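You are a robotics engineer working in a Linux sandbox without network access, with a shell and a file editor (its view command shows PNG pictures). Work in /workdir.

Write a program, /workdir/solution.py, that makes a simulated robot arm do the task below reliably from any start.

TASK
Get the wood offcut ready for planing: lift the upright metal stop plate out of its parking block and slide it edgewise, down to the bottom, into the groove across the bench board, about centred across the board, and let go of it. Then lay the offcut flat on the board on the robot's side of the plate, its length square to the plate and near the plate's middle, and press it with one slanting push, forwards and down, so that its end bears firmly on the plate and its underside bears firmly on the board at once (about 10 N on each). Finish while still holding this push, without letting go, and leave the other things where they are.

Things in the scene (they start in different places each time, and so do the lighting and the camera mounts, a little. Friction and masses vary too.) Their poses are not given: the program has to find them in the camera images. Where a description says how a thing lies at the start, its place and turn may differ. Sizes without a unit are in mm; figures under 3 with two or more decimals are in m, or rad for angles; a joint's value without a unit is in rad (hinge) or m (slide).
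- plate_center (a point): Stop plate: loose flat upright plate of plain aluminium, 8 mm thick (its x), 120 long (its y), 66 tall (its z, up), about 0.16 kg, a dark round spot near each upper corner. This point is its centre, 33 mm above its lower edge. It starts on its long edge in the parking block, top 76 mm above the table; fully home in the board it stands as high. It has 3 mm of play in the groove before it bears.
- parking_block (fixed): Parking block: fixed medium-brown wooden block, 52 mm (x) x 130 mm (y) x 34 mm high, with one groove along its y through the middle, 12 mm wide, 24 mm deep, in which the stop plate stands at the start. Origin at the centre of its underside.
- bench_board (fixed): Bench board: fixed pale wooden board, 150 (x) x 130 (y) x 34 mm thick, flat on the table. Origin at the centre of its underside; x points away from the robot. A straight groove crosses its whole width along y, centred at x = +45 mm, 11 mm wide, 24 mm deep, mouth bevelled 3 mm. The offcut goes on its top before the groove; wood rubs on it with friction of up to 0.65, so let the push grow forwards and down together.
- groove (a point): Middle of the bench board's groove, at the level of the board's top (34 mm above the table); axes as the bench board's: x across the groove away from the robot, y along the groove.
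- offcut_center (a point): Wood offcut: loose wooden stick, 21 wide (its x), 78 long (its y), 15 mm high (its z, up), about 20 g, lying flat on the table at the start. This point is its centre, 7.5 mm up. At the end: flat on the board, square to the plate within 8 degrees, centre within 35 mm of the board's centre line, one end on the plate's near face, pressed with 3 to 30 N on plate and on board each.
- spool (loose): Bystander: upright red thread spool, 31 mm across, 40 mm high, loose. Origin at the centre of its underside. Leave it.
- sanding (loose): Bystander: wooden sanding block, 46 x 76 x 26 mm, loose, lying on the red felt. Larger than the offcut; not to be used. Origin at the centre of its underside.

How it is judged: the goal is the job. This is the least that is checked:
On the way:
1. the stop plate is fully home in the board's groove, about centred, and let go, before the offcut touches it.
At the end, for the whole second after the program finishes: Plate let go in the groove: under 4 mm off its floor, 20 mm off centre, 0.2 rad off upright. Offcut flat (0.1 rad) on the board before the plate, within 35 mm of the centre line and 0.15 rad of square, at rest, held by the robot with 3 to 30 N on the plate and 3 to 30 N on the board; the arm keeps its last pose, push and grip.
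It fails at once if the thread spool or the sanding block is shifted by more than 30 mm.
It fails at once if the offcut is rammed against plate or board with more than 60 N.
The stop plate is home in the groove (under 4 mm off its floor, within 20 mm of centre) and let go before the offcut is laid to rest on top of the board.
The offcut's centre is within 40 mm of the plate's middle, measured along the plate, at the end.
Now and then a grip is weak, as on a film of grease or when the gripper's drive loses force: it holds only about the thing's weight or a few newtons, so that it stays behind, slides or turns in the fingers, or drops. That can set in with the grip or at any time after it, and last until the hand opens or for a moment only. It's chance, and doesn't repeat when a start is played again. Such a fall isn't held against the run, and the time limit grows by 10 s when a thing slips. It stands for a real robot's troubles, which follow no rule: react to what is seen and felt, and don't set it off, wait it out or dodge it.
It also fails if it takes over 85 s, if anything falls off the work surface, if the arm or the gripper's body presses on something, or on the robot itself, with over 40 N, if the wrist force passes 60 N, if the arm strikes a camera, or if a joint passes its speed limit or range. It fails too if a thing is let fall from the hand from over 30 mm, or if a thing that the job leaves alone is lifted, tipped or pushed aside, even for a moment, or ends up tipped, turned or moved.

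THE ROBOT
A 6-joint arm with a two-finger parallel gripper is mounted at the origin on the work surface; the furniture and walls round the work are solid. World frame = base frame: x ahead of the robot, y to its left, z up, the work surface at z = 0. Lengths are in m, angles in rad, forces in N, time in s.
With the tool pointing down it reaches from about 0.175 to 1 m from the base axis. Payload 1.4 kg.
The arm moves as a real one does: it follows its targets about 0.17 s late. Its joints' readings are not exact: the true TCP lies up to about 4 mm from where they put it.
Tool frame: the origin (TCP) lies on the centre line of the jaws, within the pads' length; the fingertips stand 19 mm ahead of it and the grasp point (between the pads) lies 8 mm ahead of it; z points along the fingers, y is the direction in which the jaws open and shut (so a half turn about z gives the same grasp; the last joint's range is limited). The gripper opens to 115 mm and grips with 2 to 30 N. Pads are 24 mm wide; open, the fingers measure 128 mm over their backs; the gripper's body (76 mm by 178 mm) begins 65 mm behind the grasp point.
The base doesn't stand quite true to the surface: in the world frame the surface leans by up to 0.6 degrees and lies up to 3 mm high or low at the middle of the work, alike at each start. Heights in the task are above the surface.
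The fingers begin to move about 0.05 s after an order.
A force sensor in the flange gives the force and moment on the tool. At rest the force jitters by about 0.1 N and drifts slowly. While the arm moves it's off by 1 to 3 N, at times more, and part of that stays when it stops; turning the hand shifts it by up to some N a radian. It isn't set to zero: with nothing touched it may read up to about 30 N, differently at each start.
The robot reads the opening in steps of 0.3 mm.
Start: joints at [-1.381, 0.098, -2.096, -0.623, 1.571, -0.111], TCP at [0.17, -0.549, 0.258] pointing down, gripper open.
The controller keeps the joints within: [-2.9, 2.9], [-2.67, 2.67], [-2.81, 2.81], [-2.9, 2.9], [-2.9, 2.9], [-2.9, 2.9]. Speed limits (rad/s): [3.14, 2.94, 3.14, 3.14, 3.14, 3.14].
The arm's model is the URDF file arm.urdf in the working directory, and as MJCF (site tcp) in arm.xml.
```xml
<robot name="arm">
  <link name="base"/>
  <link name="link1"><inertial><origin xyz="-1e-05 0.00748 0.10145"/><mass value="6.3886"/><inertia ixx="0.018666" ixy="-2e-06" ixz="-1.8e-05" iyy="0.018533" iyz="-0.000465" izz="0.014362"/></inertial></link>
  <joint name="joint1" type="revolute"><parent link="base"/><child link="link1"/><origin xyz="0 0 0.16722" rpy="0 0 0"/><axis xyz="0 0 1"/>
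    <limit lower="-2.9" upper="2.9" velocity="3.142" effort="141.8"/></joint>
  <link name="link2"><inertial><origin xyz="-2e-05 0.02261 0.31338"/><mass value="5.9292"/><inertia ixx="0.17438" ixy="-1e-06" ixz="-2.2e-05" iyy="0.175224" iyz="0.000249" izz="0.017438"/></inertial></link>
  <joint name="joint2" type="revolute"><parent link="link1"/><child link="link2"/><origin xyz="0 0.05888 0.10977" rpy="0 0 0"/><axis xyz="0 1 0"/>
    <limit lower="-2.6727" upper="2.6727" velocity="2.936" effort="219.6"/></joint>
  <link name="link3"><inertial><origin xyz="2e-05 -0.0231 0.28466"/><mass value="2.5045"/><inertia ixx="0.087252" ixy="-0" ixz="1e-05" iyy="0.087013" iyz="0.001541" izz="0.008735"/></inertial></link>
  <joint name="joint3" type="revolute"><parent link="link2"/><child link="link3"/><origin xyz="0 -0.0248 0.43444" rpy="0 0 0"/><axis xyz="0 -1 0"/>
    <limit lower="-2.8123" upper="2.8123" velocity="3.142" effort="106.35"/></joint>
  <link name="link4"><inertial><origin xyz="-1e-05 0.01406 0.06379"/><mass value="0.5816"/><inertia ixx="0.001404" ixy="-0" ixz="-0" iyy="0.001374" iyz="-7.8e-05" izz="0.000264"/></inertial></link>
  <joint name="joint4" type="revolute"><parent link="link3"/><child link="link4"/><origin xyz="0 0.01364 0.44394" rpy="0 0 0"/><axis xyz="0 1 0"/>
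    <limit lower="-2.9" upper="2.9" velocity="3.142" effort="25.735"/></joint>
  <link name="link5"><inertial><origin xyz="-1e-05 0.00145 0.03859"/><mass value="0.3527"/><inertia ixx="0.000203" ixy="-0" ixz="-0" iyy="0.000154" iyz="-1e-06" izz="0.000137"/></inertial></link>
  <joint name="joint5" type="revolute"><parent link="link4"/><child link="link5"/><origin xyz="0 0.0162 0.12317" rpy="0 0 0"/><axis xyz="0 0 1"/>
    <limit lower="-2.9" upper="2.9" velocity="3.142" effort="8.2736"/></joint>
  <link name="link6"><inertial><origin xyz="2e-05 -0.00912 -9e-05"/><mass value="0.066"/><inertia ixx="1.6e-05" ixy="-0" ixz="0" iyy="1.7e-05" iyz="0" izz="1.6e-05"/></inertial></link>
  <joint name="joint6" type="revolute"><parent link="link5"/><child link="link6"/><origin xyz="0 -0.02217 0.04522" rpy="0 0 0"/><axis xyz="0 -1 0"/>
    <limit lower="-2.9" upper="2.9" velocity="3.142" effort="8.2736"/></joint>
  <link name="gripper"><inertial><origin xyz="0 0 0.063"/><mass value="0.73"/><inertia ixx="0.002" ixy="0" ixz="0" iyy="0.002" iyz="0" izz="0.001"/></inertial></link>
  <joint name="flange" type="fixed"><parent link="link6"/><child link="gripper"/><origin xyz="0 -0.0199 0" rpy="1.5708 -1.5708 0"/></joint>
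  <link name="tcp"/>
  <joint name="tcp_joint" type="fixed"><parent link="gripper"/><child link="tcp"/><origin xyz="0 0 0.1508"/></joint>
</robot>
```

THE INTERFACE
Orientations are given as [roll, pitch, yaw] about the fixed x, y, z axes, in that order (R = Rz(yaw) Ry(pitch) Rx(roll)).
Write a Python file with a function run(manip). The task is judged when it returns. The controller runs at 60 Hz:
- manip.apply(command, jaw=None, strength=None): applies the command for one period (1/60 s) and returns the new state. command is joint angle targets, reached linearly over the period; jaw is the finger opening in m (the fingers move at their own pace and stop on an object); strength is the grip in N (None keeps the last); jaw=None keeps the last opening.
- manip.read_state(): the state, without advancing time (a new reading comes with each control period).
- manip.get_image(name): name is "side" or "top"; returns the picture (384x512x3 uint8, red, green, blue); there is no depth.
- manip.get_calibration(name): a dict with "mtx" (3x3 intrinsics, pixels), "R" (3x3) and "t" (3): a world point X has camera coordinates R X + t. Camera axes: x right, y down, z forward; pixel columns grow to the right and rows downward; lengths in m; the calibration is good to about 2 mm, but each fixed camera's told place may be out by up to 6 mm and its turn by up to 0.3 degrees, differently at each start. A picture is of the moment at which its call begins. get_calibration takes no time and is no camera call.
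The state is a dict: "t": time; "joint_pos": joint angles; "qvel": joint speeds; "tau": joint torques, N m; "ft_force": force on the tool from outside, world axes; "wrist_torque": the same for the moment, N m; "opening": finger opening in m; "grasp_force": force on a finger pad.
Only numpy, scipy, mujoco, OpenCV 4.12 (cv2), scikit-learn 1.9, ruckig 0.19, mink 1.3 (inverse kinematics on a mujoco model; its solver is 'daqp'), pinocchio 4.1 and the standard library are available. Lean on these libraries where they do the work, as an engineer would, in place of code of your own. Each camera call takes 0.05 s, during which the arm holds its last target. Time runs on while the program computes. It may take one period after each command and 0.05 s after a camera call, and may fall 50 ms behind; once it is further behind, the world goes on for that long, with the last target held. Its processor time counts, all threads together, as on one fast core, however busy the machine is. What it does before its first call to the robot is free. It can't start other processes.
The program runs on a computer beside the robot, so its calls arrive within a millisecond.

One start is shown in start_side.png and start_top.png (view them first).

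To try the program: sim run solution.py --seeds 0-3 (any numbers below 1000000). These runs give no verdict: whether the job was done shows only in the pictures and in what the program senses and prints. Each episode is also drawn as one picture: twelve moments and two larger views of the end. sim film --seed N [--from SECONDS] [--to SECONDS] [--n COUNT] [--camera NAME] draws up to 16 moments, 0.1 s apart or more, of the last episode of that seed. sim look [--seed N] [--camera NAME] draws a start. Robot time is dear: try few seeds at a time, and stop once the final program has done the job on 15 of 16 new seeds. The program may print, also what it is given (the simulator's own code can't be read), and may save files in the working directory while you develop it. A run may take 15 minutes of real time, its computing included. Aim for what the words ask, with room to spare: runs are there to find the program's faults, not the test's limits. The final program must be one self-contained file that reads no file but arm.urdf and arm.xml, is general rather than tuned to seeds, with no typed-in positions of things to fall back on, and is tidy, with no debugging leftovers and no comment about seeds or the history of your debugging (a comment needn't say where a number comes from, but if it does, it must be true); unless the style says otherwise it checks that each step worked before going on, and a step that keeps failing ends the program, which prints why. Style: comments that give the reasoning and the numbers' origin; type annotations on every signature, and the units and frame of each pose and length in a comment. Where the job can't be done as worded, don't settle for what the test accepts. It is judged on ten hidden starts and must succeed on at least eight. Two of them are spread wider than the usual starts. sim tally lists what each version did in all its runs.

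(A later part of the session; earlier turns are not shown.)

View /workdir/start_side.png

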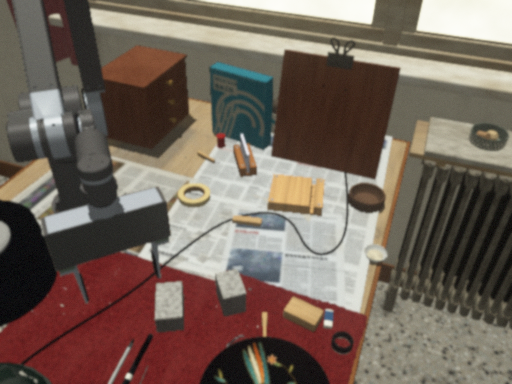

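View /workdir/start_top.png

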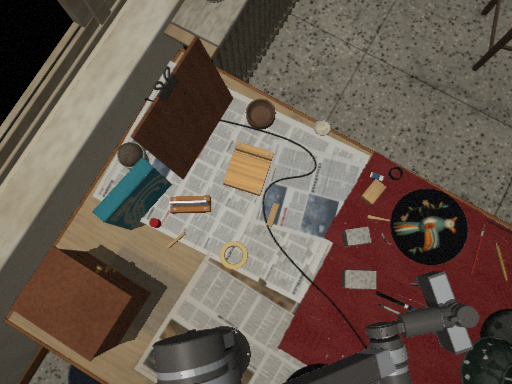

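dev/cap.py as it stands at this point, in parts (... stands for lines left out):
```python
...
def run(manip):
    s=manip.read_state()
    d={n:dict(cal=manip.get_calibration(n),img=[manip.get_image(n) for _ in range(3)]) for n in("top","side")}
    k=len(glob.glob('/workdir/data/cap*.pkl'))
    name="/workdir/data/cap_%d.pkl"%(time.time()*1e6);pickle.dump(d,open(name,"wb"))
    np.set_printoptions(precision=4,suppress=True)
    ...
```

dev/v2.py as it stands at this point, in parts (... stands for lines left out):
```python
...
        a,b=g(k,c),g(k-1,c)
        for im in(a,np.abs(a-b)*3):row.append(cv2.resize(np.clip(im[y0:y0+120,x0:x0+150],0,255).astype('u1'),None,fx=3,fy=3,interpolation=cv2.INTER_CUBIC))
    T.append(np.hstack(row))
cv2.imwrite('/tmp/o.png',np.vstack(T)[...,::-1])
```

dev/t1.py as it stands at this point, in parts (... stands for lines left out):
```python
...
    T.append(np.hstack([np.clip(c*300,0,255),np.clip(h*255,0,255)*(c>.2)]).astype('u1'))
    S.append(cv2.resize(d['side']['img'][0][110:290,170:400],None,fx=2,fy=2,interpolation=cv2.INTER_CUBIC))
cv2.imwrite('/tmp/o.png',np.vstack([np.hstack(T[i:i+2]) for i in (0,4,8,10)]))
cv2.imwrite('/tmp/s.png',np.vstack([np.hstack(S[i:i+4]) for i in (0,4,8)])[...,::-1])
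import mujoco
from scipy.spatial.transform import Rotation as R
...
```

```bash
cd /workdir; python - <<'E'
import sys;sys.path.insert(0,'dev')
from ed import edit
edit([
(('  hand pose  [x','"""\nfrom __future__'),'''  hand pose  [x, y, z, yaw, pitch]: x, y of the grasp point and z of the fingertips' lowest
             corner. The jaws move level and square to `yaw`; at pitch 0 the fingers point
             down, and a positive pitch leans the gripper's body towards `yaw`.
'''),
('from scipy.optimize','from scipy.ndimage import distance_transform_edt, map_coordinates\nfrom scipy.optimize'),
('from typing import Any, Callable','from typing import Any, Callable, Iterator'),
('TIP_AHEAD = 0.019       # m from the TCP to the fingertips\n','''GRASP_AHEAD = 0.008     # m from the TCP to the grasp point
TIP_AHEAD = 0.011       # m from the grasp point to the fingertips
PAD_WIDTH = 0.024       # m
FINGER = 0.0065         # m thick: half of 128 mm over the backs less the 115 mm opening
'''),
(('def hand_pose(','def half_turn_near'),'''def hand_pose(point: Array, yaw: float, pitch: float = 0.0) -> Array:
    """Hand pose at a world point (m)."""
    return np.r_[point, yaw, pitch]


def hand_rotation(poses: Array) -> Array:
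    """Rotation from the tool frame to the world for a hand pose, or for rows of them."""
    angles = np.concatenate([poses[..., 3:], np.zeros_like(poses[..., :1])], axis=-1)
    return Rotation.from_euler("ZYX", angles).as_matrix() * [1, -1, -1]


'''),
('DESK = (0.20, 0.80, -0.45, 0.35)\n','''DESK = (0.20, 0.85, -0.48, 0.40)
MAP_STEP = 0.003        # m, cell of the desk's maps: about one pixel of the top camera
DESK_XY = np.moveaxis(np.mgrid[DESK[0]:DESK[1]:MAP_STEP, DESK[2]:DESK[3]:MAP_STEP], 0, -1)
'''),
('desk = self.rectify(0.0, 0.01).reshape(-1, 3)','desk = self.rectify(0.0)[::3, ::3].reshape(-1, 3)'),
(('    def rectify(','    def coverage'),'''    def rectify(self, height: float, picture: Array | None = None) -> Array:
        """The picture (or another from this camera) as a map of the desk at `height` (m)."""
        points = np.dstack([DESK_XY, np.full(DESK_XY.shape[:2], height)])
        return cv2.remap(self.rgb if picture is None else picture,
                         self.project(points).astype(np.float32), None, cv2.INTER_LINEAR)

    def window(self, boxes: list[Box]) -> Array:
        """Pixels (column, row) on and just round the boxes."""
        outline = self.project(np.vstack([box.corners() for box in boxes]))
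        mask = np.zeros(self.rgb.shape[:2], np.uint8)
        cv2.fillConvexPoly(mask, cv2.convexHull(np.round(outline).astype(np.int32)), 1)
        return np.argwhere(cv2.dilate(mask, np.ones((9, 9))))[:, ::-1]

'''),
(('    def mismatch(','def fit('),'''    def mismatch(self, boxes: list[Box], pixels: Array, before: View | None = None) -> Array:
        """Drawn minus seen colours, each kind of face given the colour that suits it best.

        The background is one plain colour, or else the earlier picture `before`.
        """
        layers = self.coverage(boxes, pixels)
        seen = self.rgb[pixels[:, 1], pixels[:, 0]]
        if before is not None:
            seen = seen - layers.pop("background")[:, None] * before.rgb[pixels[:, 1], pixels[:, 0]]
        seen = seen @ COLOUR_MIX
        shares = np.stack(list(layers.values()), axis=1)
        # The small ridge keeps hidden faces from making the system singular.
        gram = shares.T @ shares + 0.01 * np.eye(shares.shape[1])
        return (shares @ np.linalg.solve(gram, shares.T @ seen) - seen).ravel()


def warmth(rgb: Array) -> tuple[Array, Array]:
    """How much redder than blue colours are, and their hue from red (0) to yellow (1)."""
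    red, green, blue = np.moveaxis(rgb, -1, 0)
    return (red - blue) / (red + 0.05), (green - blue) / (np.abs(red - blue) + 0.05)


def woodness(rgb: Array, full_at: float = 0.35) -> Array:
    """0..1 for white-balanced colours: warm (fully at `full_at`), not red and not dark."""
    warm, hue = warmth(rgb)
    return (np.clip((warm - 0.1) / (full_at - 0.1), 0, 1) * np.clip((hue - 0.15) / 0.15, 0, 1)
            * np.clip((rgb[..., 0] - 0.2) / 0.15, 0, 1))


def blobs(mask: Array, least: float, most: float = np.inf) -> Array:
    """The mask's blobs with an area in a range (m^2); lines under 15 mm wide are dropped."""
    solid = cv2.morphologyEx(mask.astype(np.uint8), cv2.MORPH_CLOSE, np.ones((3, 3)))
    solid = cv2.morphologyEx(solid, cv2.MORPH_OPEN, np.ones((5, 5)))
    _, labels, stats, _ = cv2.connectedComponentsWithStats(solid)
    area = stats[labels, cv2.CC_STAT_AREA] * MAP_STEP ** 2
    return (labels > 0) & (area > least) & (area < most)


def outside(points: Array, pose: Array, size: Array) -> Array:
    """How far (m) world points (x, y) lie outside a rectangle at a flat pose; inside < 0."""
    return (np.abs((points - pose[:2]) @ rot_z(pose[2])[:2, :2]) - size[:2] / 2).max(axis=-1)


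def rectangles(likeness: Array, size: Array, slot: float = 0.0) -> Iterator[tuple[Array, float]]:
    """Flat poses and scores (1 is perfect) of filled rectangles with an empty rim, best first.

    `likeness` is a 0..1 map of the desk; a strip `slot` wide (m) along y is not counted.
    """
    reach = int(np.hypot(*size[:2]) / 2 / MAP_STEP) + 6
    cells = np.moveaxis(np.mgrid[-reach:reach + 1, -reach:reach + 1], 0, -1) * MAP_STEP
    yaws = np.radians(np.arange(-90, 90, 5))
    scores = []
    for yaw in yaws:
        local = np.abs(cells @ rot_z(yaw)[:2, :2])
        beyond = (local - size[:2] / 2) / MAP_STEP
        edge = beyond.max(axis=-1)
        core = np.clip(-edge, 0, 1) * (local[..., 0] >= slot / 2)
        kernel = core / core.sum()
        for axis in range(2):  # the ends count as much as the sides, or any long strip would do
            rim = (edge > 1) & (edge < 4) & (beyond[..., 1 - axis] < 0)
            kernel -= 0.5 * rim / rim.sum()
        scores.append(cv2.filter2D(likeness.astype(np.float32), -1, kernel))
    best, turn = np.max(scores, axis=0), np.argmax(scores, axis=0)
    for _ in range(6):
        cell = np.unravel_index(best.argmax(), best.shape)
        yield np.r_[DESK_XY[cell], yaws[turn[cell]]], float(best[cell])
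        best[np.linalg.norm(DESK_XY - DESK_XY[cell], axis=-1) < size[1] / 2] = -1.0


'''),
(('def fit(','    result = least'),'''def fit(views: list[View], model: Model, guess: Array, step: Array = FLAT_STEP,
        before: list[View] | None = None) -> Array:
    """Parameters near `guess` at which the model looks most like the pictures."""
    windows = [view.window(model(guess, view.eye)) for view in views]

    def residual(change: Array) -> Array:
        return np.concatenate([view.mismatch(model(guess + change * step, view.eye), window, old)
                               for view, window, old in zip(views, windows, before or [None] * 2)])

'''),
(('def offcut_model','class Scene'),'''def offcut_model(shape: Array, _eye: Array) -> list[Box]:
    """A stick as high as the offcut, on the table: flat pose, then width and length (m)."""
    size = np.r_[np.abs(shape[3:]), OFFCUT[2]]
    return [Box(to_world(shape, [0, 0, size[2] / 2]), rot_z(shape[2]), size, "wood")]


'''),
('board_model, by_side, FLAT_STEP)','board_model, by_side)'),
('by_top = self.find_on_table("bench board"','by_top = self.find_fixed("bench board"'),
('self.block = self.find_on_table("parking block", BLOCK, block_model, slot=0.02)\n','''self.block = self.find_fixed("parking block", BLOCK, block_model, slot=0.02)
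        self.tall, self.low = self.find_obstacles()
'''),
(('    def find_on_table','    def plate_in'),'''    def find_fixed(self, name: str, size: Array, model: Model, slot: float = 0.0) -> Array:
        """Flat pose of the board or the block in the top picture, its x away from the robot."""
        pose, score = next(rectangles(woodness(self.top.rectify(size[2])), size, slot))
        print(name,score)
        if score < 0.55:
            raise StepFailed(f"the {name} is not to be seen (score {score:.2f})")
        pose[2] = half_turn_near(pose[2], np.arctan2(pose[1], pose[0]))
        return fit([self.top], model, pose)

    def find_obstacles(self) -> tuple[Array, Array]:
        """Masks of the desk: what the gripper's body must avoid, and what the fingers must.

        The tall things (box, clipboard, drawers) show as large dark or teal patches. Seen
        from above, each patch begins at the thing's foot and spreads away from the work.
        """
        rgb = cv2.GaussianBlur(self.top.rectify(0.0), (0, 0), 0.8)
        red, green, blue = np.moveaxis(rgb, -1, 0)
        warm, hue = warmth(rgb)
        scarlet = (warm > 0.2) & (hue < 0.1)
        shaded_wood = (warm > 0.18) & (hue > 0.42)
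        photograph = (blue > 1.12 * green) & (red > 0.65 * green)
        teal = np.minimum(green, blue) > 1.35 * red
        woodwork = np.minimum(outside(DESK_XY, self.board, BOARD), outside(DESK_XY, self.block, BLOCK))
        dark = (red < 0.7) & ~(scarlet | shaded_wood | photograph) & (woodwork > 0.015)
        spool = blobs(scarlet & (warm > 0.4), 0.0004, 0.003)  # its top alone is 0.00075 m^2
        tall = blobs(dark | teal, 0.012)
        return tall, tall | spool | (woodwork < 0)

    def offcut_on_table(self) -> Array | None:
        """Flat pose of the offcut if it lies flat on the table.

        Thinner sticks and a tape ring of the same colour lie about, so the size is measured.
        """
        likeness = woodness(self.top.rectify(OFFCUT[2]), full_at=0.45)
        for pose, score in rectangles(likeness, OFFCUT):
            if score < 0.15:
                break
            shape = fit([self.top], offcut_model, np.r_[pose, OFFCUT[:2]], np.r_[FLAT_STEP, 0.001, 0.001])
            print('cand',(shape*1e3).round(1),round(score,2))
            if (np.abs(shape[3:] - OFFCUT[:2]) < [0.004, 0.009]).all():
                return shape[:3]
        return None

    def offcut_moved(self, before: list[View]) -> tuple[Array, float] | None:
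        """Flat pose and level (m above the table) of an offcut that lay elsewhere `before`.

        On the board it is wood on wood, but it shows against the earlier pictures.
        """
        views = [self.top, self.side]
        changes = [np.clip((np.abs(view.rgb - old.rgb).max(axis=-1) - 0.04) / 0.06, 0, 1)
                   * woodness(view.rgb) for view, old in zip(views, before)]
        for level in (BOARD[2], 0.0):
            likeness = np.mean([view.rectify(level + OFFCUT[2] / 2, change)
                                for view, change in zip(views, changes)], axis=0)
            pose, score = next(rectangles(likeness, OFFCUT))
            raised = min(outside(pose[:2], self.board, BOARD), outside(pose[:2], self.block, BLOCK)) < 0
            print('moved',level,pose,score,raised)
            if score > 0.25 and raised == (level > 0):
                def model(place: Array, _eye: Array, z: float = level + OFFCUT[2] / 2) -> list[Box]:
                    return [Box(to_world(place, [0, 0, z]), rot_z(place[2]), OFFCUT, "wood")]

                return fit(views, model, pose, before=before), level
        return None

'''),
(('        window = top.window(model(places[0]','        with_plate ='),'''        pixels = top.window(model(places[0], top.eye) + model(places[-1], top.eye))
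        place = min(places, key=lambda p: np.sum(top.mismatch(model(p, top.eye), pixels) ** 2))
        place = fit([top, self.side], model, place)
        # A plate that is really there hides the wood behind it and leaves the rest in sight.
        wood = woodness(top.rgb[pixels[:, 1], pixels[:, 0]])
'''),
('# ------------------------------------------------------------------------------ moving\n','''# ------------------------------------------------------------------------------ planning

BODY_ROOM = 0.020       # m wanted round the gripper's body: twice the cameras' error
FINGER_ROOM = 0.006     # m wanted round the fingers
LEANS = np.radians([0, 15, -15, 30, -30])  # at 30 degrees the body still passes over the spool


def ring(half_x: float, half_y: float, behind: float) -> Array:
    """Points round a rectangle `behind` (m) the grasp point, in the tool frame (m)."""
    corners = np.array([[1, 1], [-1, 1], [-1, -1], [1, -1], [1, 1]]) * [half_x, half_y]
    xy = np.linspace(corners[:-1], corners[1:], 16, endpoint=False).reshape(-1, 2)
    return np.c_[xy, np.full(len(xy), -behind)]


# The body's lower edge is from the task description and its upper edge is at the flange;
# the stub on its -x side and the wrist above it are estimated from pictures.
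BODY = np.vstack([ring(0.038, 0.089, 0.065), ring(0.038, 0.089, 0.159),
                  ring(0.02, 0.02, 0.11) - [0.042, 0, 0], ring(0.035, 0.035, 0.25)])


def fingers(opening: float) -> Array:
    """Points on the lowest 40 mm of the open fingers, in the tool frame from the grasp point (m)."""
    return np.array([[x, side * y, z] for x in (-PAD_WIDTH / 2, 0.0, PAD_WIDTH / 2)
                     for side in (-1, 1) for y in (opening / 2, opening / 2 + FINGER)
                     for z in (TIP_AHEAD, TIP_AHEAD - 0.04)])


class Room:
    """Distance to the obstacles of a mask of the desk, as seen from above."""

    def __init__(self, mask: Array) -> None:
        self.distance = (distance_transform_edt(~mask) - distance_transform_edt(mask)) * MAP_STEP

    def round(self, points: Array, poses: Array) -> float:
        """Least clearance (m) of points on the hand over one hand pose or rows of them."""
        poses = np.atleast_2d(poses)
        xy = (hand_rotation(poses) @ points.T)[:, :2] + poses[:, :2, None]
        cells = (xy.transpose(1, 0, 2).reshape(2, -1) - DESK_XY[0, 0, :, None]) / MAP_STEP
        return float(map_coordinates(self.distance, cells, order=1, cval=1.0).min())

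    def route(self, start: Array, goal: Array) -> list[Array]:
        """Hand poses to go through from `start`: straight if there is room, else with a detour.

        A detour keeps the hand's turn for 0.1 m from one end, so that it turns in the open.
        """
        def room(stops: list[Array]) -> float:
            legs = [np.linspace(a, b, 30) for a, b in zip([start] + stops, stops)]
            return min(self.round(BODY, np.vstack(legs)), enough)

        enough = min(BODY_ROOM, self.round(BODY, np.array([start, goal])) - 0.002)
        if room([goal]) == enough:
            return [goal]
        asides = [np.r_[rot_z(angle)[:, 0] * 0.1, 0, 0] for angle in np.radians(np.arange(0, 360, 30))]
        vias = sorted((end + aside for end in (start, goal) for aside in asides),
                      key=lambda via: np.linalg.norm((via - start)[:2]) + np.linalg.norm((via - goal)[:2]))
        print('detour',room([goal]),max(room([v,goal]) for v in vias),enough)
        return max(([via, goal] for via in vias), key=room)


@dataclass
class Grasp:
    """A way to take the offcut: hand pose, opening (m), and whether by its two ends."""
    pose: Array
    opening: float
    by_ends: bool


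def choose_grasp(scene: Scene, pose: Array, level: float, on_its_side: bool) -> Grasp:
    """The plainest grasp with room for an offcut at a flat pose `level` (m) above the table."""
    plate = outside(DESK_XY, np.r_[to_world(scene.board, [GROOVE_X, 0, 0])[:2], scene.board[2]], PLATE) < 0
    # From the board's top the body passes over the plate, and the fingers over all else.
    body_room = Room(scene.tall if level > 0 else scene.tall | plate)
    finger_room = Room(plate if level > 0 else scene.low)
    grasps = []
    if not on_its_side:
        yaw = half_turn_near(pose[2] + np.pi / 2, scene.board[2])
        grasps += [Grasp(hand_pose(to_world(pose, [0, 0, 0]), yaw), OFFCUT[0] + spare, False)
                   for spare in (0.025, 0.016)]
    # To be rolled over later, an offcut on its side has to be taken at full lean.
    grasps += [Grasp(hand_pose(to_world(pose, [aside, 0, 0]), half_turn_near(pose[2], 0.0), lean),
                     OFFCUT[1] + 0.022, True)
               for lean in (LEANS[-2:] if on_its_side else LEANS) for aside in (0.0, 0.007, -0.007)]

    def merit(grasp: Grasp) -> float:
        return min(1.0, body_room.round(BODY, grasp.pose) / BODY_ROOM,
                   finger_room.round(fingers(grasp.opening), grasp.pose) / FINGER_ROOM)

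    best = max(grasps, key=merit)
    print('grasp',best,merit(best))
    if merit(best) < 0.2:
        raise StepFailed("there is no room for the hand at the offcut")
    return best


# ------------------------------------------------------------------------------ moving
'''),
(('def hand_rotation(pose: Array)','class Arm'),'''def tip_drop(rot: Array) -> Array:
    """World offset (m) from the grasp point down to the level of the lowest fingertip corner."""
    return -UP * (TIP_AHEAD * abs(rot[2, 2]) + PAD_WIDTH / 2 * abs(rot[2, 0]))


'''),
('`tip` (world, m) and `rot` follow from the joint readings."""','`tip` (as in a hand pose, m) follows from the joint readings."""'),
('self.tip = tcp.translation() + TIP_AHEAD * self.rot[:, 2]','self.tip = tcp.translation() + GRASP_AHEAD * self.rot[:, 2] + tip_drop(self.rot)'),
('''        self.force, self.moment = (np.mean(list(self.wrenches)[-2:], axis=0) - self.bias) @ self.rot.T
''','''        self.force, moment = (np.mean(list(self.wrenches)[-2:], axis=0) - self.bias) @ self.rot.T
        # N m about the upright through the fingertips, which lie 0.17 m from the flange.
        self.twist = (moment - np.cross(0.17 * self.rot[:, 2], self.force))[2]
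'''),
('goal[:3] - TIP_AHEAD * rot[:, 2]))','goal[:3] - tip_drop(rot) - GRASP_AHEAD * rot[:, 2]))'),
('yaw_rate, 0.0, 0.0]','yaw_rate, 0.0]'),
('InputParameter(6)','InputParameter(5)'),('Trajectory(6)','Trajectory(5)'),('Ruckig(6)','Ruckig(5)'),
('[1.5] * 3','[1.5] * 2'),('[3 * acceleration] * 3','[3 * acceleration] * 2'),
('np.r_[offset, 0.0, 0.0, 0.0]','np.r_[offset, 0.0, 0.0]'),('lead, 0.0, 0.0, 0.0]','lead, 0.0, 0.0]'),
('twist = arm.moment[2] - np.clip(arm.moment[2], -0.04, 0.04)','twist = arm.twist - np.clip(arm.twist, -0.04, 0.04)'),
('        self.offset = np.zeros(3) ','        self.room = Room(self.scene.tall)\n        self.offset = np.zeros(3) '),
(('    def travel(','    def feel_board_top'),'''    def cross(self, goal: Array, speed: float, acceleration: float) -> None:
        """Go across the desk to a hand pose, round the tall things (m/s, m/s^2)."""
        offset = np.r_[self.offset, 0.0, 0.0]
        for stop in self.room.route(self.arm.goal - offset, goal - offset):
            self.arm.move(stop + offset, speed, acceleration)

    def rise(self) -> None:
        """Take the empty hand straight up to travelling height."""
        if self.arm.goal[2] < TRAVEL_Z:
            self.arm.move_to_height(TRAVEL_Z, 0.3, 1.2)

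    def travel(self, goal: Array, opening: float) -> None:
        """Take the empty hand up, across and down to a hand pose, opening (m) on the way."""
        self.rise()
        self.arm.step(self.arm.goal, opening)
        self.cross(np.r_[goal[:2], TRAVEL_Z, goal[3:]], 0.45, 1.2)
        self.arm.wait(0.15)  # lest the lagging arm cut the corner
        self.arm.move(goal, 0.2, 0.8)

    def look(self) -> None:
        """Take the arm out of the way and take new pictures."""
        self.rise()
        self.cross(self.lookout, 0.55, 1.5)
        self.arm.wait(0.15)
        self.scene.look()

    def plate_grasp(self, pose: Array, groove_x: float, along: float, height: float) -> Array:
        """Hand pose astride a groove, leaning along it no more than the tall things demand."""
        seen = to_world(pose, [groove_x, along, height])
        grasp = max((hand_pose(seen, pose[2] - np.pi / 2, lean) for lean in LEANS),
                    key=lambda hand: min(self.room.round(BODY, hand), BODY_ROOM))
        print('plate grasp',grasp[4],self.room.round(BODY, grasp))
        if self.room.round(BODY, grasp) < 0.2 * BODY_ROOM:
            raise StepFailed("there is no room for the hand at the plate")
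        return grasp + np.r_[self.offset, 0.0, 0.0]

'''),
('        self.travel(self.over(board, 0.0, 0.0, BOARD[2] + HEIGHT_DOUBT), board[2] - np.pi / 2, 0.02)',
 '        self.travel(hand_pose(self.over(board, 0.0, 0.0, BOARD[2] + HEIGHT_DOUBT), board[2] - np.pi / 2), 0.02)'),
(('        self.travel(self.over(block, 0.0, 0.0, self.board_top','        arm.set_jaws(0.0, 3.0)'),'''        above = self.plate_grasp(block, 0.0, 0.0, self.board_top + HEIGHT_DOUBT)
        for spare in (0.026, 0.046):
            self.travel(above, BLOCK[0] + spare)
            arm.tare()
            if arm.touch(-UP, HEIGHT_DOUBT + 0.009, speed=0.012) is None:
                break
        else:
            raise StepFailed("the fingers do not pass down either side of the parking block")
'''),
(('        grip = hand_pose(self.over(pose, groove_x','        arm.move(grip, 0.1'),'''        grip = self.plate_grasp(pose, groove_x, along, self.board_top + PLATE_GRIP_Z)
        if np.linalg.norm(arm.goal - grip) > 0.025:
            self.travel(grip, 0.04)
'''),
('        arm.move(hand_pose(aim, board[2] - np.pi / 2), 0.35, 0.7)','        self.cross(hand_pose(aim, board[2] - np.pi / 2, arm.goal[4]), 0.35, 0.7)'),
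('arm.move(hand_pose(np.r_[(aim + shift * self.forward)[:2], arm.goal[2]], arm.goal[3]), 0.02)','arm.move(np.r_[(aim + shift * self.forward)[:2], arm.goal[2:]], 0.02)'),
(('    def lift_offcut','    def push_forces'),'''    def lift_offcut(self, grasp: Grasp, level: float) -> None:
        """Grip the offcut on a surface `level` (m) above the table, and lift it."""
        arm = self.arm
        surface = self.board_top - BOARD[2] + level
        self.travel(grasp.pose + np.r_[self.offset + UP * (surface + OFFCUT[0] + 0.005), 0, 0],
                    grasp.opening)
        arm.tare()
        contact = arm.touch(-UP, OFFCUT[0], speed=0.014)
        if contact is None:
            contact = arm.touch(-UP, 2 * HEIGHT_DOUBT)
        if contact is None or contact[2] > surface + HEIGHT_DOUBT:
            raise StepFailed("the fingers did not reach the surface beside the offcut")
        print('table',contact[2]-surface)
        arm.move_to_height(contact[2] + (0.002 if grasp.by_ends else OFFCUT_GRIP_Z), 0.03)
        arm.wait(0.3)
        arm.grip(OFFCUT[1] if grasp.by_ends else OFFCUT[0], "offcut")
        # It is carried low, so that it would not fall far, unless it has to pass the plate.
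        behind_plate = self.gap_to_plate() < -0.02 and level == 0
        arm.move_to_height(TRAVEL_Z if behind_plate else self.board_top + OFFCUT_GRIP_Z + 0.02)

    def gap_to_plate(self) -> float:
        """Distance (m) to the plate's near face from the end of an offcut held by its middle."""
        face = self.over(self.scene.board, GROOVE_X - PLATE[0] / 2, 0.0, 0.0)
        return float((face - self.arm.tip) @ self.forward - OFFCUT[1] / 2)

    def shift_offcut(self, grasp: Grasp, pose: Array, roll_over: bool) -> Array:
        """Put the offcut, held by its ends, on the board, and return its flat pose there.

        With `roll_over` the hand swings from one full lean to the other. That turns the
        offcut 60 degrees, past the 36 at which it topples from its side on to its face.
        """
        arm, board = self.arm, self.scene.board
        x = -0.025  # leaves 16 mm between the far finger and the plate
        yaw = half_turn_near(board[2] + np.pi / 2, grasp.pose[3])
        pitch = -grasp.pose[4] if roll_over else grasp.pose[4]
        aside = rot_z(yaw - grasp.pose[3]) @ np.r_[grasp.pose[:2] - pose[:2], 0.0]
        self.cross(hand_pose(self.over(board, x, 0.0, arm.goal[2]) + aside, yaw, pitch), 0.35, 0.7)
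        arm.move_to_height(self.board_top + 0.014, 0.05)
        arm.tare()
        if arm.touch(-UP, 0.018, speed=0.008) is None:
            raise StepFailed("the offcut did not meet the board")
        arm.release(OFFCUT[1] + 0.012)
        return np.r_[to_world(board, [x, 0, 0])[:2], board[2] + np.pi / 2]

    def lay_offcut(self) -> None:
        """Lay the offcut on the board, its end 15 mm short of the plate."""
        arm, board = self.arm, self.scene.board
        x = GROOVE_X - PLATE[0] / 2 - OFFCUT[1] / 2 - 0.015
        self.cross(hand_pose(self.over(board, x, 0.0, arm.goal[2]), board[2]), 0.35, 0.7)
        arm.move_to_height(self.board_top + OFFCUT_GRIP_Z + 0.007, 0.05)
        arm.tare()
        self.set_down(self.board_top + OFFCUT_GRIP_Z)
        print('laid',arm.tip[2]-self.board_top)
        arm.set_jaws(0.0, GRIP)

'''),
('''        face = self.over(self.scene.board, GROOVE_X - PLATE[0] / 2, 0.0, 0.0)
        if (face - arm.tip) @ self.forward < OFFCUT[1] / 2 - 0.017:''','''        if self.gap_to_plate() < -0.017:  # 10 mm further and the fingers would meet the plate'''),
('''        face = self.over(self.scene.board, GROOVE_X - PLATE[0] / 2, 0.0, 0.0)
        # Bearing''','        # Bearing'),
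('''            gap = (face - arm.tip) @ self.forward - OFFCUT[1] / 2
            regulate(light, 0.008 if gap > 0.004 else 0.003)''','''            regulate(light, 0.008 if self.gap_to_plate() > 0.007 else 0.0035)'''),
('''                face = self.over(self.scene.board, GROOVE_X - PLATE[0] / 2, 0.0, 0.0)
                print('end',arm.tip[2]-self.board_top,(face - arm.tip) @ self.forward,arm.force@sideways)''','''                print('end',arm.tip[2]-self.board_top,self.gap_to_plate(),arm.force@sideways)'''),
(('    def place_offcut','def run('),'''    def find_offcut(self, before: list[View]) -> tuple[Array, float]:
        """Flat pose and level (m above the table) of the offcut in the latest pictures."""
        pose = self.scene.offcut_on_table()
        found = self.scene.offcut_moved(before) if pose is None else (pose, 0.0)
        if found is None:
            raise StepFailed("the offcut is not to be seen")
        return found

    def place_offcut(self) -> None:
        """Fetch the offcut from wherever it lies until it is pressed home."""
        arm, scene = self.arm, self.scene
        before = [scene.top, scene.side]
        on_its_side = False
        for _ in range(ATTEMPTS):
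            pose, level = self.find_offcut(before)
            grasp = choose_grasp(scene, pose, level, on_its_side)
            try:
                if grasp.by_ends:
                    self.say("taking the offcut to the board by its ends first")
                    self.lift_offcut(grasp, level)
                    pose, level = self.shift_offcut(grasp, pose, on_its_side), BOARD[2]
                    if on_its_side:  # there is no telling where it toppled to
                        on_its_side = False
                        self.look()
                        continue
                    grasp = choose_grasp(scene, pose, level, False)
                self.lift_offcut(grasp, level)
                self.lay_offcut()
                self.press_offcut()
                return
            except StepFailed as failure:
                self.say(str(failure))
                on_its_side = abs(arm.opening - OFFCUT[2]) < 0.002 and arm.squeeze > GRIP / 2
                arm.release(max(arm.opening + 0.012, 0.04))
            self.look()
        raise StepFailed(f"the offcut is not pressed home after {ATTEMPTS} attempts")


'''),
])
E
cat > dev/t5.py <<'E'
from off import *
import time
np.set_printoptions(precision=2,suppress=True);T=[]
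for f in sorted(glob.glob('data/cap*.pkl')):
    b=io.StringIO();t=time.process_time()
    with contextlib.redirect_stdout(b):
        S=Scene(Fake(pickle.load(open(f,'rb'))));o=S.offcut_on_table();g=choose_grasp(S,o,0,False)
        J=Job.__new__(Job);J.room=Room(S.tall);J.offset=np.zeros(3);pg=J.plate_grasp(S.block,0,0,0)
        look=np.array([.17,-.55,0,-1.27,0]);bd=hand_pose(to_world(S.board,[0,0,0]),S.board[2]-np.pi/2);gr=hand_pose(to_world(S.board,[.045,0,0]),S.board[2]-np.pi/2,pg[4])
        lay=hand_pose(bd[:3],half_turn_near(bd[3],g.pose[3]),g.pose[4]) if g.by_ends else hand_pose(bd[:3],S.board[2])
        n=[len(J.room.route(a,c)) for a,c in((look,bd),(bd,pg),(pg,gr),(gr,look),(look,g.pose),(g.pose,lay))]
    L=b.getvalue().splitlines()
    print(seeds.get(f[5:]),[l.split()[-1][:4] for l in L[:2]],[l[5:] for l in L if l[:4]=='cand'],g.by_ends,g.opening,g.pose[4].round(2),'%.0f'%(1e3*J.room.round(BODY,g.pose)),'| %.2f %.0f %.0f'%(pg[4],1e3*J.room.round(BODY,pg),1e3*J.room.round(BODY,gr)),n,[l for l in L if l[:3]=='det'],'%.1f'%(time.process_time()-t))
    im=np.clip(S.top.rectify(0)*150,0,255).astype('u1');im[S.tall]=im[S.tall]//2+np.array([110,0,110],'u1');m=S.low&~S.tall;im[m]=im[m]//2+np.array([0,110,0],'u1')
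    for h in(g.pose,pg):
        c=(((hand_rotation(h)@BODY.T)[:2].T+h[:2]-DESK_XY[0,0])/MAP_STEP).round().astype(int);im[c[:,0],c[:,1]]=(0,0,255)
    T.append(im[::-1,::-1])
cv2.imwrite('/tmp/o.png',np.vstack([np.hstack(T[i:i+6]) for i in range(16,52,6)])[...,::-1])
cv2.imwrite('/tmp/s.png',np.vstack([np.hstack(T[i:i+6]) for i in range(0,18,6)])[...,::-1])
E
OMP_NUM_THREADS=1 python dev/t5.py
```

View /tmp/o.png

```text
None ['0.95', '0.90'] ['[ 488.4   26.1 1284.3   19.3   78.9] 0.81'] False 0.046 0.0 53 | 0.00 237 162 [1, 1, 1, 1, 1, 1] [] 0.6
None ['0.97', '0.92'] ['[  485.2    53.6 -1585.4    20.1    77.8] 0.79'] False 0.046 0.0 37 | 0.00 293 216 [1, 1, 1, 1, 1, 1] [] 0.7
None ['0.95', '0.94'] ['[  538.2     7.3 -1420.8    21.2    78.5] 0.78'] False 0.046 0.0 40 | 0.00 307 265 [1, 1, 1, 1, 1, 1] [] 0.6
None ['0.96', '0.93'] ['[ 418.   -68.5 -916.7   21.    78.7] 0.8'] False 0.046 0.0 213 | 0.00 359 187 [1, 1, 1, 1, 1, 1] [] 0.6
None ['0.97', '0.91'] ['[ 419.3 -226.9 -711.1   21.    78.3] 0.9'] False 0.046 0.0 339 | 0.00 29 186 [1, 1, 1, 1, 1, 1] [] 0.6
None ['0.95', '0.95'] ['[ 441.7 -143.8 1203.4   19.8   78.1] 0.96'] False 0.046 0.0 217 | 0.00 151 249 [1, 1, 1, 1, 1, 1] [] 0.6
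None ['0.90', '0.90'] ['[  348.1  -272.2 -1462.7    19.9    76.9] 0.77'] False 0.046 0.0 379 | 0.00 22 183 [1, 1, 1, 1, 1, 1] [] 0.6
None ['0.96', '0.94'] ['[429.6 160.8 672.3  21.   78.8] 0.89'] True 0.1 0.0 42 | 0.00 239 130 [1, 1, 1, 1, 1, 1] [] 0.6
None ['0.94', '0.90'] ['[ 440.  -281.6 -598.7   21.8   77.9] 0.75'] False 0.046 0.0 392 | 0.00 44 217 [1, 1, 1, 1, 1, 1] [] 0.6
None ['0.95', '0.95'] ['[  440.6  -122.5 -1206.8    21.6    76.9] 0.8'] False 0.046 0.0 210 | 0.00 101 265 [1, 1, 1, 1, 1, 1] [] 0.7
None ['0.96', '0.81'] ['[ 432.9 -274.1 -639.7   21.6   77.9] 0.89'] False 0.046 0.0 383 | 0.26 37 213 [1, 1, 1, 1, 1, 1] [] 0.7
None ['0.95', '0.91'] ['[ 389.1 -289.4  909.4   19.7   78.6] 0.98'] False 0.046 0.0 367 | 0.00 40 137 [1, 1, 1, 1, 1, 1] [] 0.7
102: ['0.95', '0.90'] ['[562.   17.4 257.1  20.   78. ] 0.72'] False 0.046 0.0 21 | 0.00 282 174 [1, 1, 1, 1, 1, 1] [] 0.7
103: ['0.94', '0.88'] ['[ 454.8 -197.   850.3   19.1   78.7] 0.82'] False 0.046 0.0 266 | 0.26 25 148 [1, 1, 1, 1, 1, 1] [] 0.7
101: ['0.94', '0.92'] ['[ 430.6   81.7 -828.3   20.3   78.8] 0.86'] False 0.046 0.0 104 | 0.00 344 220 [1, 1, 1, 1, 1, 1] [] 0.7
100: ['0.95', '0.86'] ['[  397.6  -220.3 -1102.5    20.5    79. ] 0.86'] False 0.046 0.0 311 | 0.00 85 262 [1, 1, 1, 1, 1, 1] [] 0.6
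104: ['0.96', '0.91'] ['[ 434.1 -209.2 -780.1   20.9   78.3] 0.8'] False 0.046 0.0 310 | 0.00 104 242 [1, 1, 1, 1, 1, 1] [] 0.6
107: ['0.97', '0.88'] ['[  425.4  -285.5 -1582.2    22.1    76.6] 0.91'] False 0.046 0.0 340 | 0.00 35 148 [1, 1, 1, 1, 1, 1] [] 0.6
105: ['0.96', '0.93'] ['[536.7  46.2 704.2  20.2  77.1] 0.88'] True 0.1 0.0 21 | 0.00 318 170 [1, 1, 1, 1, 1, 1] [] 0.7
106: ['0.96', '0.87'] ['[ 451.9 -194.4 1473.1   23.    78.1] 0.82'] False 0.046 0.0 248 | 0.00 67 196 [1, 1, 1, 1, 1, 1] [] 0.6
108: ['0.95', '0.87'] ['[ 391.  -214.2 -746.8   20.9   77.5] 0.8'] False 0.046 0.0 328 | 0.00 156 280 [1, 1, 1, 1, 1, 1] [] 0.6
109: ['0.93', '0.86'] ['[ 454.3 -179.4 -841.1   22.2   77.3] 0.85'] False 0.046 0.0 268 | 0.00 150 256 [1, 1, 1, 1, 1, 1] [] 0.6
110: ['0.97', '0.89'] ['[ 418.3  -10.7 1204.7   21.7   77.9] 0.77'] False 0.046 0.0 115 | 0.00 243 135 [1, 1, 1, 1, 1, 1] [] 0.6
111: ['0.94', '0.85'] ['[ 420.7 -184.8 -467.2   22.5   76.6] 0.8'] False 0.046 0.0 313 | 0.00 73 229 [1, 1, 1, 1, 1, 1] [] 0.6
112: ['0.93', '0.89'] ['[ 400.9 -233.  1171.1   20.1   78.8] 0.85'] False 0.046 0.0 312 | 0.00 97 221 [1, 1, 1, 1, 1, 1] [] 0.6
113: ['0.96', '0.92'] ['[ 526.4  -14.4 -445.2   21.2   76.3] 0.76'] False 0.046 0.0 113 | 0.00 301 223 [1, 1, 1, 1, 1, 1] [] 0.6
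114: ['0.95', '0.94'] ['[  406.2  -199.3 -1210.6    21.8    77. ] 0.88'] False 0.046 0.0 290 | 0.00 106 228 [1, 1, 1, 1, 1, 1] [] 0.6
115: ['0.96', '0.95'] ['[ 468.9  -15.6 -268.    21.4   78.1] 0.85'] False 0.046 0.0 109 | 0.00 276 176 [1, 1, 1, 1, 1, 1] [] 0.6
116: ['0.95', '0.92'] ['[ 379.9 -242.1  936.2   20.7   76.1] 0.85'] False 0.046 0.0 337 | 0.00 164 313 [1, 1, 1, 1, 1, 1] [] 0.6
117: ['0.96', '0.94'] ['[488.5  60.2 719.7  22.4  77.4] 0.82'] False 0.046 0.0 31 | 0.00 314 238 [1, 1, 1, 1, 1, 1] [] 0.6
119: ['0.97', '0.94'] ['[ 451.2 -183.8 -903.8   22.1   76.2] 0.81'] False 0.046 0.0 280 | 0.00 171 254 [1, 1, 1, 1, 1, 1] [] 0.6
118: ['0.98', '0.96'] ['[ 437.4   72.1 1035.8   21.3   77.7] 0.9'] False 0.046 0.0 61 | 0.00 319 248 [1, 1, 1, 1, 1, 1] [] 0.6
120: ['0.94', '0.93'] ['[ 487.3 -256.6  557.8   21.8   77.9] 0.86'] False 0.046 0.0 279 | 0.00 28 166 [1, 1, 2, 1, 1, 1] ['detour 0.019242436604027552 0.02 0.02'] 0.6
121: ['0.95', '0.87'] ['[ 389.1 -253.5  -83.    19.6   96.8] 0.74', '[ 385.  -297.1  -93.9   20.6  112.8] 0.72', '[496.2 -24.4 -19.8  20.6  78.1] 0.69'] False 0.046 0.0 101 | 0.00 364 228 [1, 1, 1, 1, 1, 1] [] 0.7
122: ['0.96', '0.90'] ['[  417.4  -169.8 -1099.6    21.7    78.5] 0.71'] False 0.046 0.0 249 | 0.00 152 320 [1, 1, 1, 1, 1, 1] [] 0.6
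123: ['0.95', '0.91'] ['[449.2  51.1 240.3  19.3  76.6] 0.79'] False 0.046 0.0 64 | 0.00 309 259 [1, 1, 1, 1, 1, 1] [] 0.6
124: ['0.96', '0.87'] ['[ 465.5 -144.5   52.5   22.    77.6] 0.8'] False 0.046 0.0 219 | 0.00 69 220 [1, 1, 1, 1, 1, 1] [] 0.6
125: ['0.96', '0.96'] ['[514.  127.5 821.4  20.1  77.4] 0.92'] True 0.1 -0.26 29 | 0.00 295 173 [1, 1, 1, 1, 1, 1] [] 0.5
126: ['0.96', '0.88'] ['[ 386.5 -237.1 1337.1   21.3   76.2] 0.9'] False 0.046 0.0 321 | 0.00 114 269 [1, 1, 1, 1, 1, 1] [] 0.6
127: ['0.94', '0.82'] ['[  400.6  -168.2 -1383.3    21.9    76.7] 0.75'] False 0.046 0.0 266 | 0.00 40 213 [1, 1, 1, 1, 1, 1] [] 0.6
128: ['0.96', '0.89'] ['[ 416.    56.8 -754.4   20.    76.7] 0.79'] False 0.046 0.0 95 | 0.00 273 178 [1, 1, 1, 1, 1, 1] [] 0.6
129: ['0.93', '0.85'] ['[542.3 -16.5 711.6  19.2  77.4] 0.84'] False 0.046 0.0 51 | 0.00 290 184 [1, 1, 1, 1, 1, 1] [] 0.6
130: ['0.96', '0.91'] ['[ 391.4 -230.1  295.5   21.6   77.5] 0.8'] False 0.046 0.0 321 | 0.00 119 291 [1, 1, 1, 1, 1, 1] [] 0.6
131: ['0.96', '0.89'] ['[458.4 -90.6 814.2  20.9  78.3] 0.96'] False 0.046 0.0 159 | 0.00 59 215 [1, 1, 1, 1, 1, 1] [] 0.6
132: ['0.94', '0.76'] ['[ 464.7 -291.3  354.    21.8   76.8] 0.92'] False 0.046 0.0 334 | 0.00 24 178 [1, 1, 1, 1, 1, 1] [] 0.6
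133: ['0.94', '0.93'] ['[463.4 -55.4 691.7  21.9  77.8] 0.86'] False 0.046 0.0 130 | 0.00 305 232 [1, 1, 1, 1, 1, 1] [] 0.6
135: ['0.97', '0.91'] ['[ 398.6 -237.9 1388.    21.6   78.5] 0.75'] False 0.046 0.0 271 | 0.00 85 222 [1, 1, 1, 1, 1, 1] [] 0.6
134: ['0.97', '0.94'] ['[ 421.7 -205.1 -645.2   21.5   78.1] 0.89'] False 0.046 0.0 307 | 0.00 82 234 [1, 1, 1, 1, 1, 1] [] 0.6
136: ['0.98', '0.93'] ['[  521.7    90.5 -1288.6    21.2    78.3] 0.85'] True 0.1 0.52 19 | 0.00 263 151 [1, 1, 1, 1, 1, 1] [] 0.6
137: ['0.97', '0.82'] ['[ 416.1 -279.4 1109.4   22.2   78.6] 0.96'] False 0.046 0.0 348 | 0.26 30 145 [1, 2, 2, 1, 1, 1] ['detour 0.01825019275869349 0.02 0.02', 'detour 0.014045807067547359 0.02 0.02'] 0.7
138: ['0.97', '0.83'] ['[424.5 118.7 279.6  20.4  94.7] 0.72', '[434.2  85.8 281.6  20.3  98.4] 0.68', '[ 393.5 -180.5 1399.9   22.1   78.3] 0.66'] False 0.046 0.0 266 | 0.00 40 179 [1, 1, 1, 1, 1, 1] [] 0.7
139: ['0.96', '0.88'] ['[ 406.4 -233.4  556.9   21.7   76. ] 0.78'] False 0.046 0.0 304 | 0.00 69 179 [1, 1, 1, 1, 1, 1] [] 0.6
```

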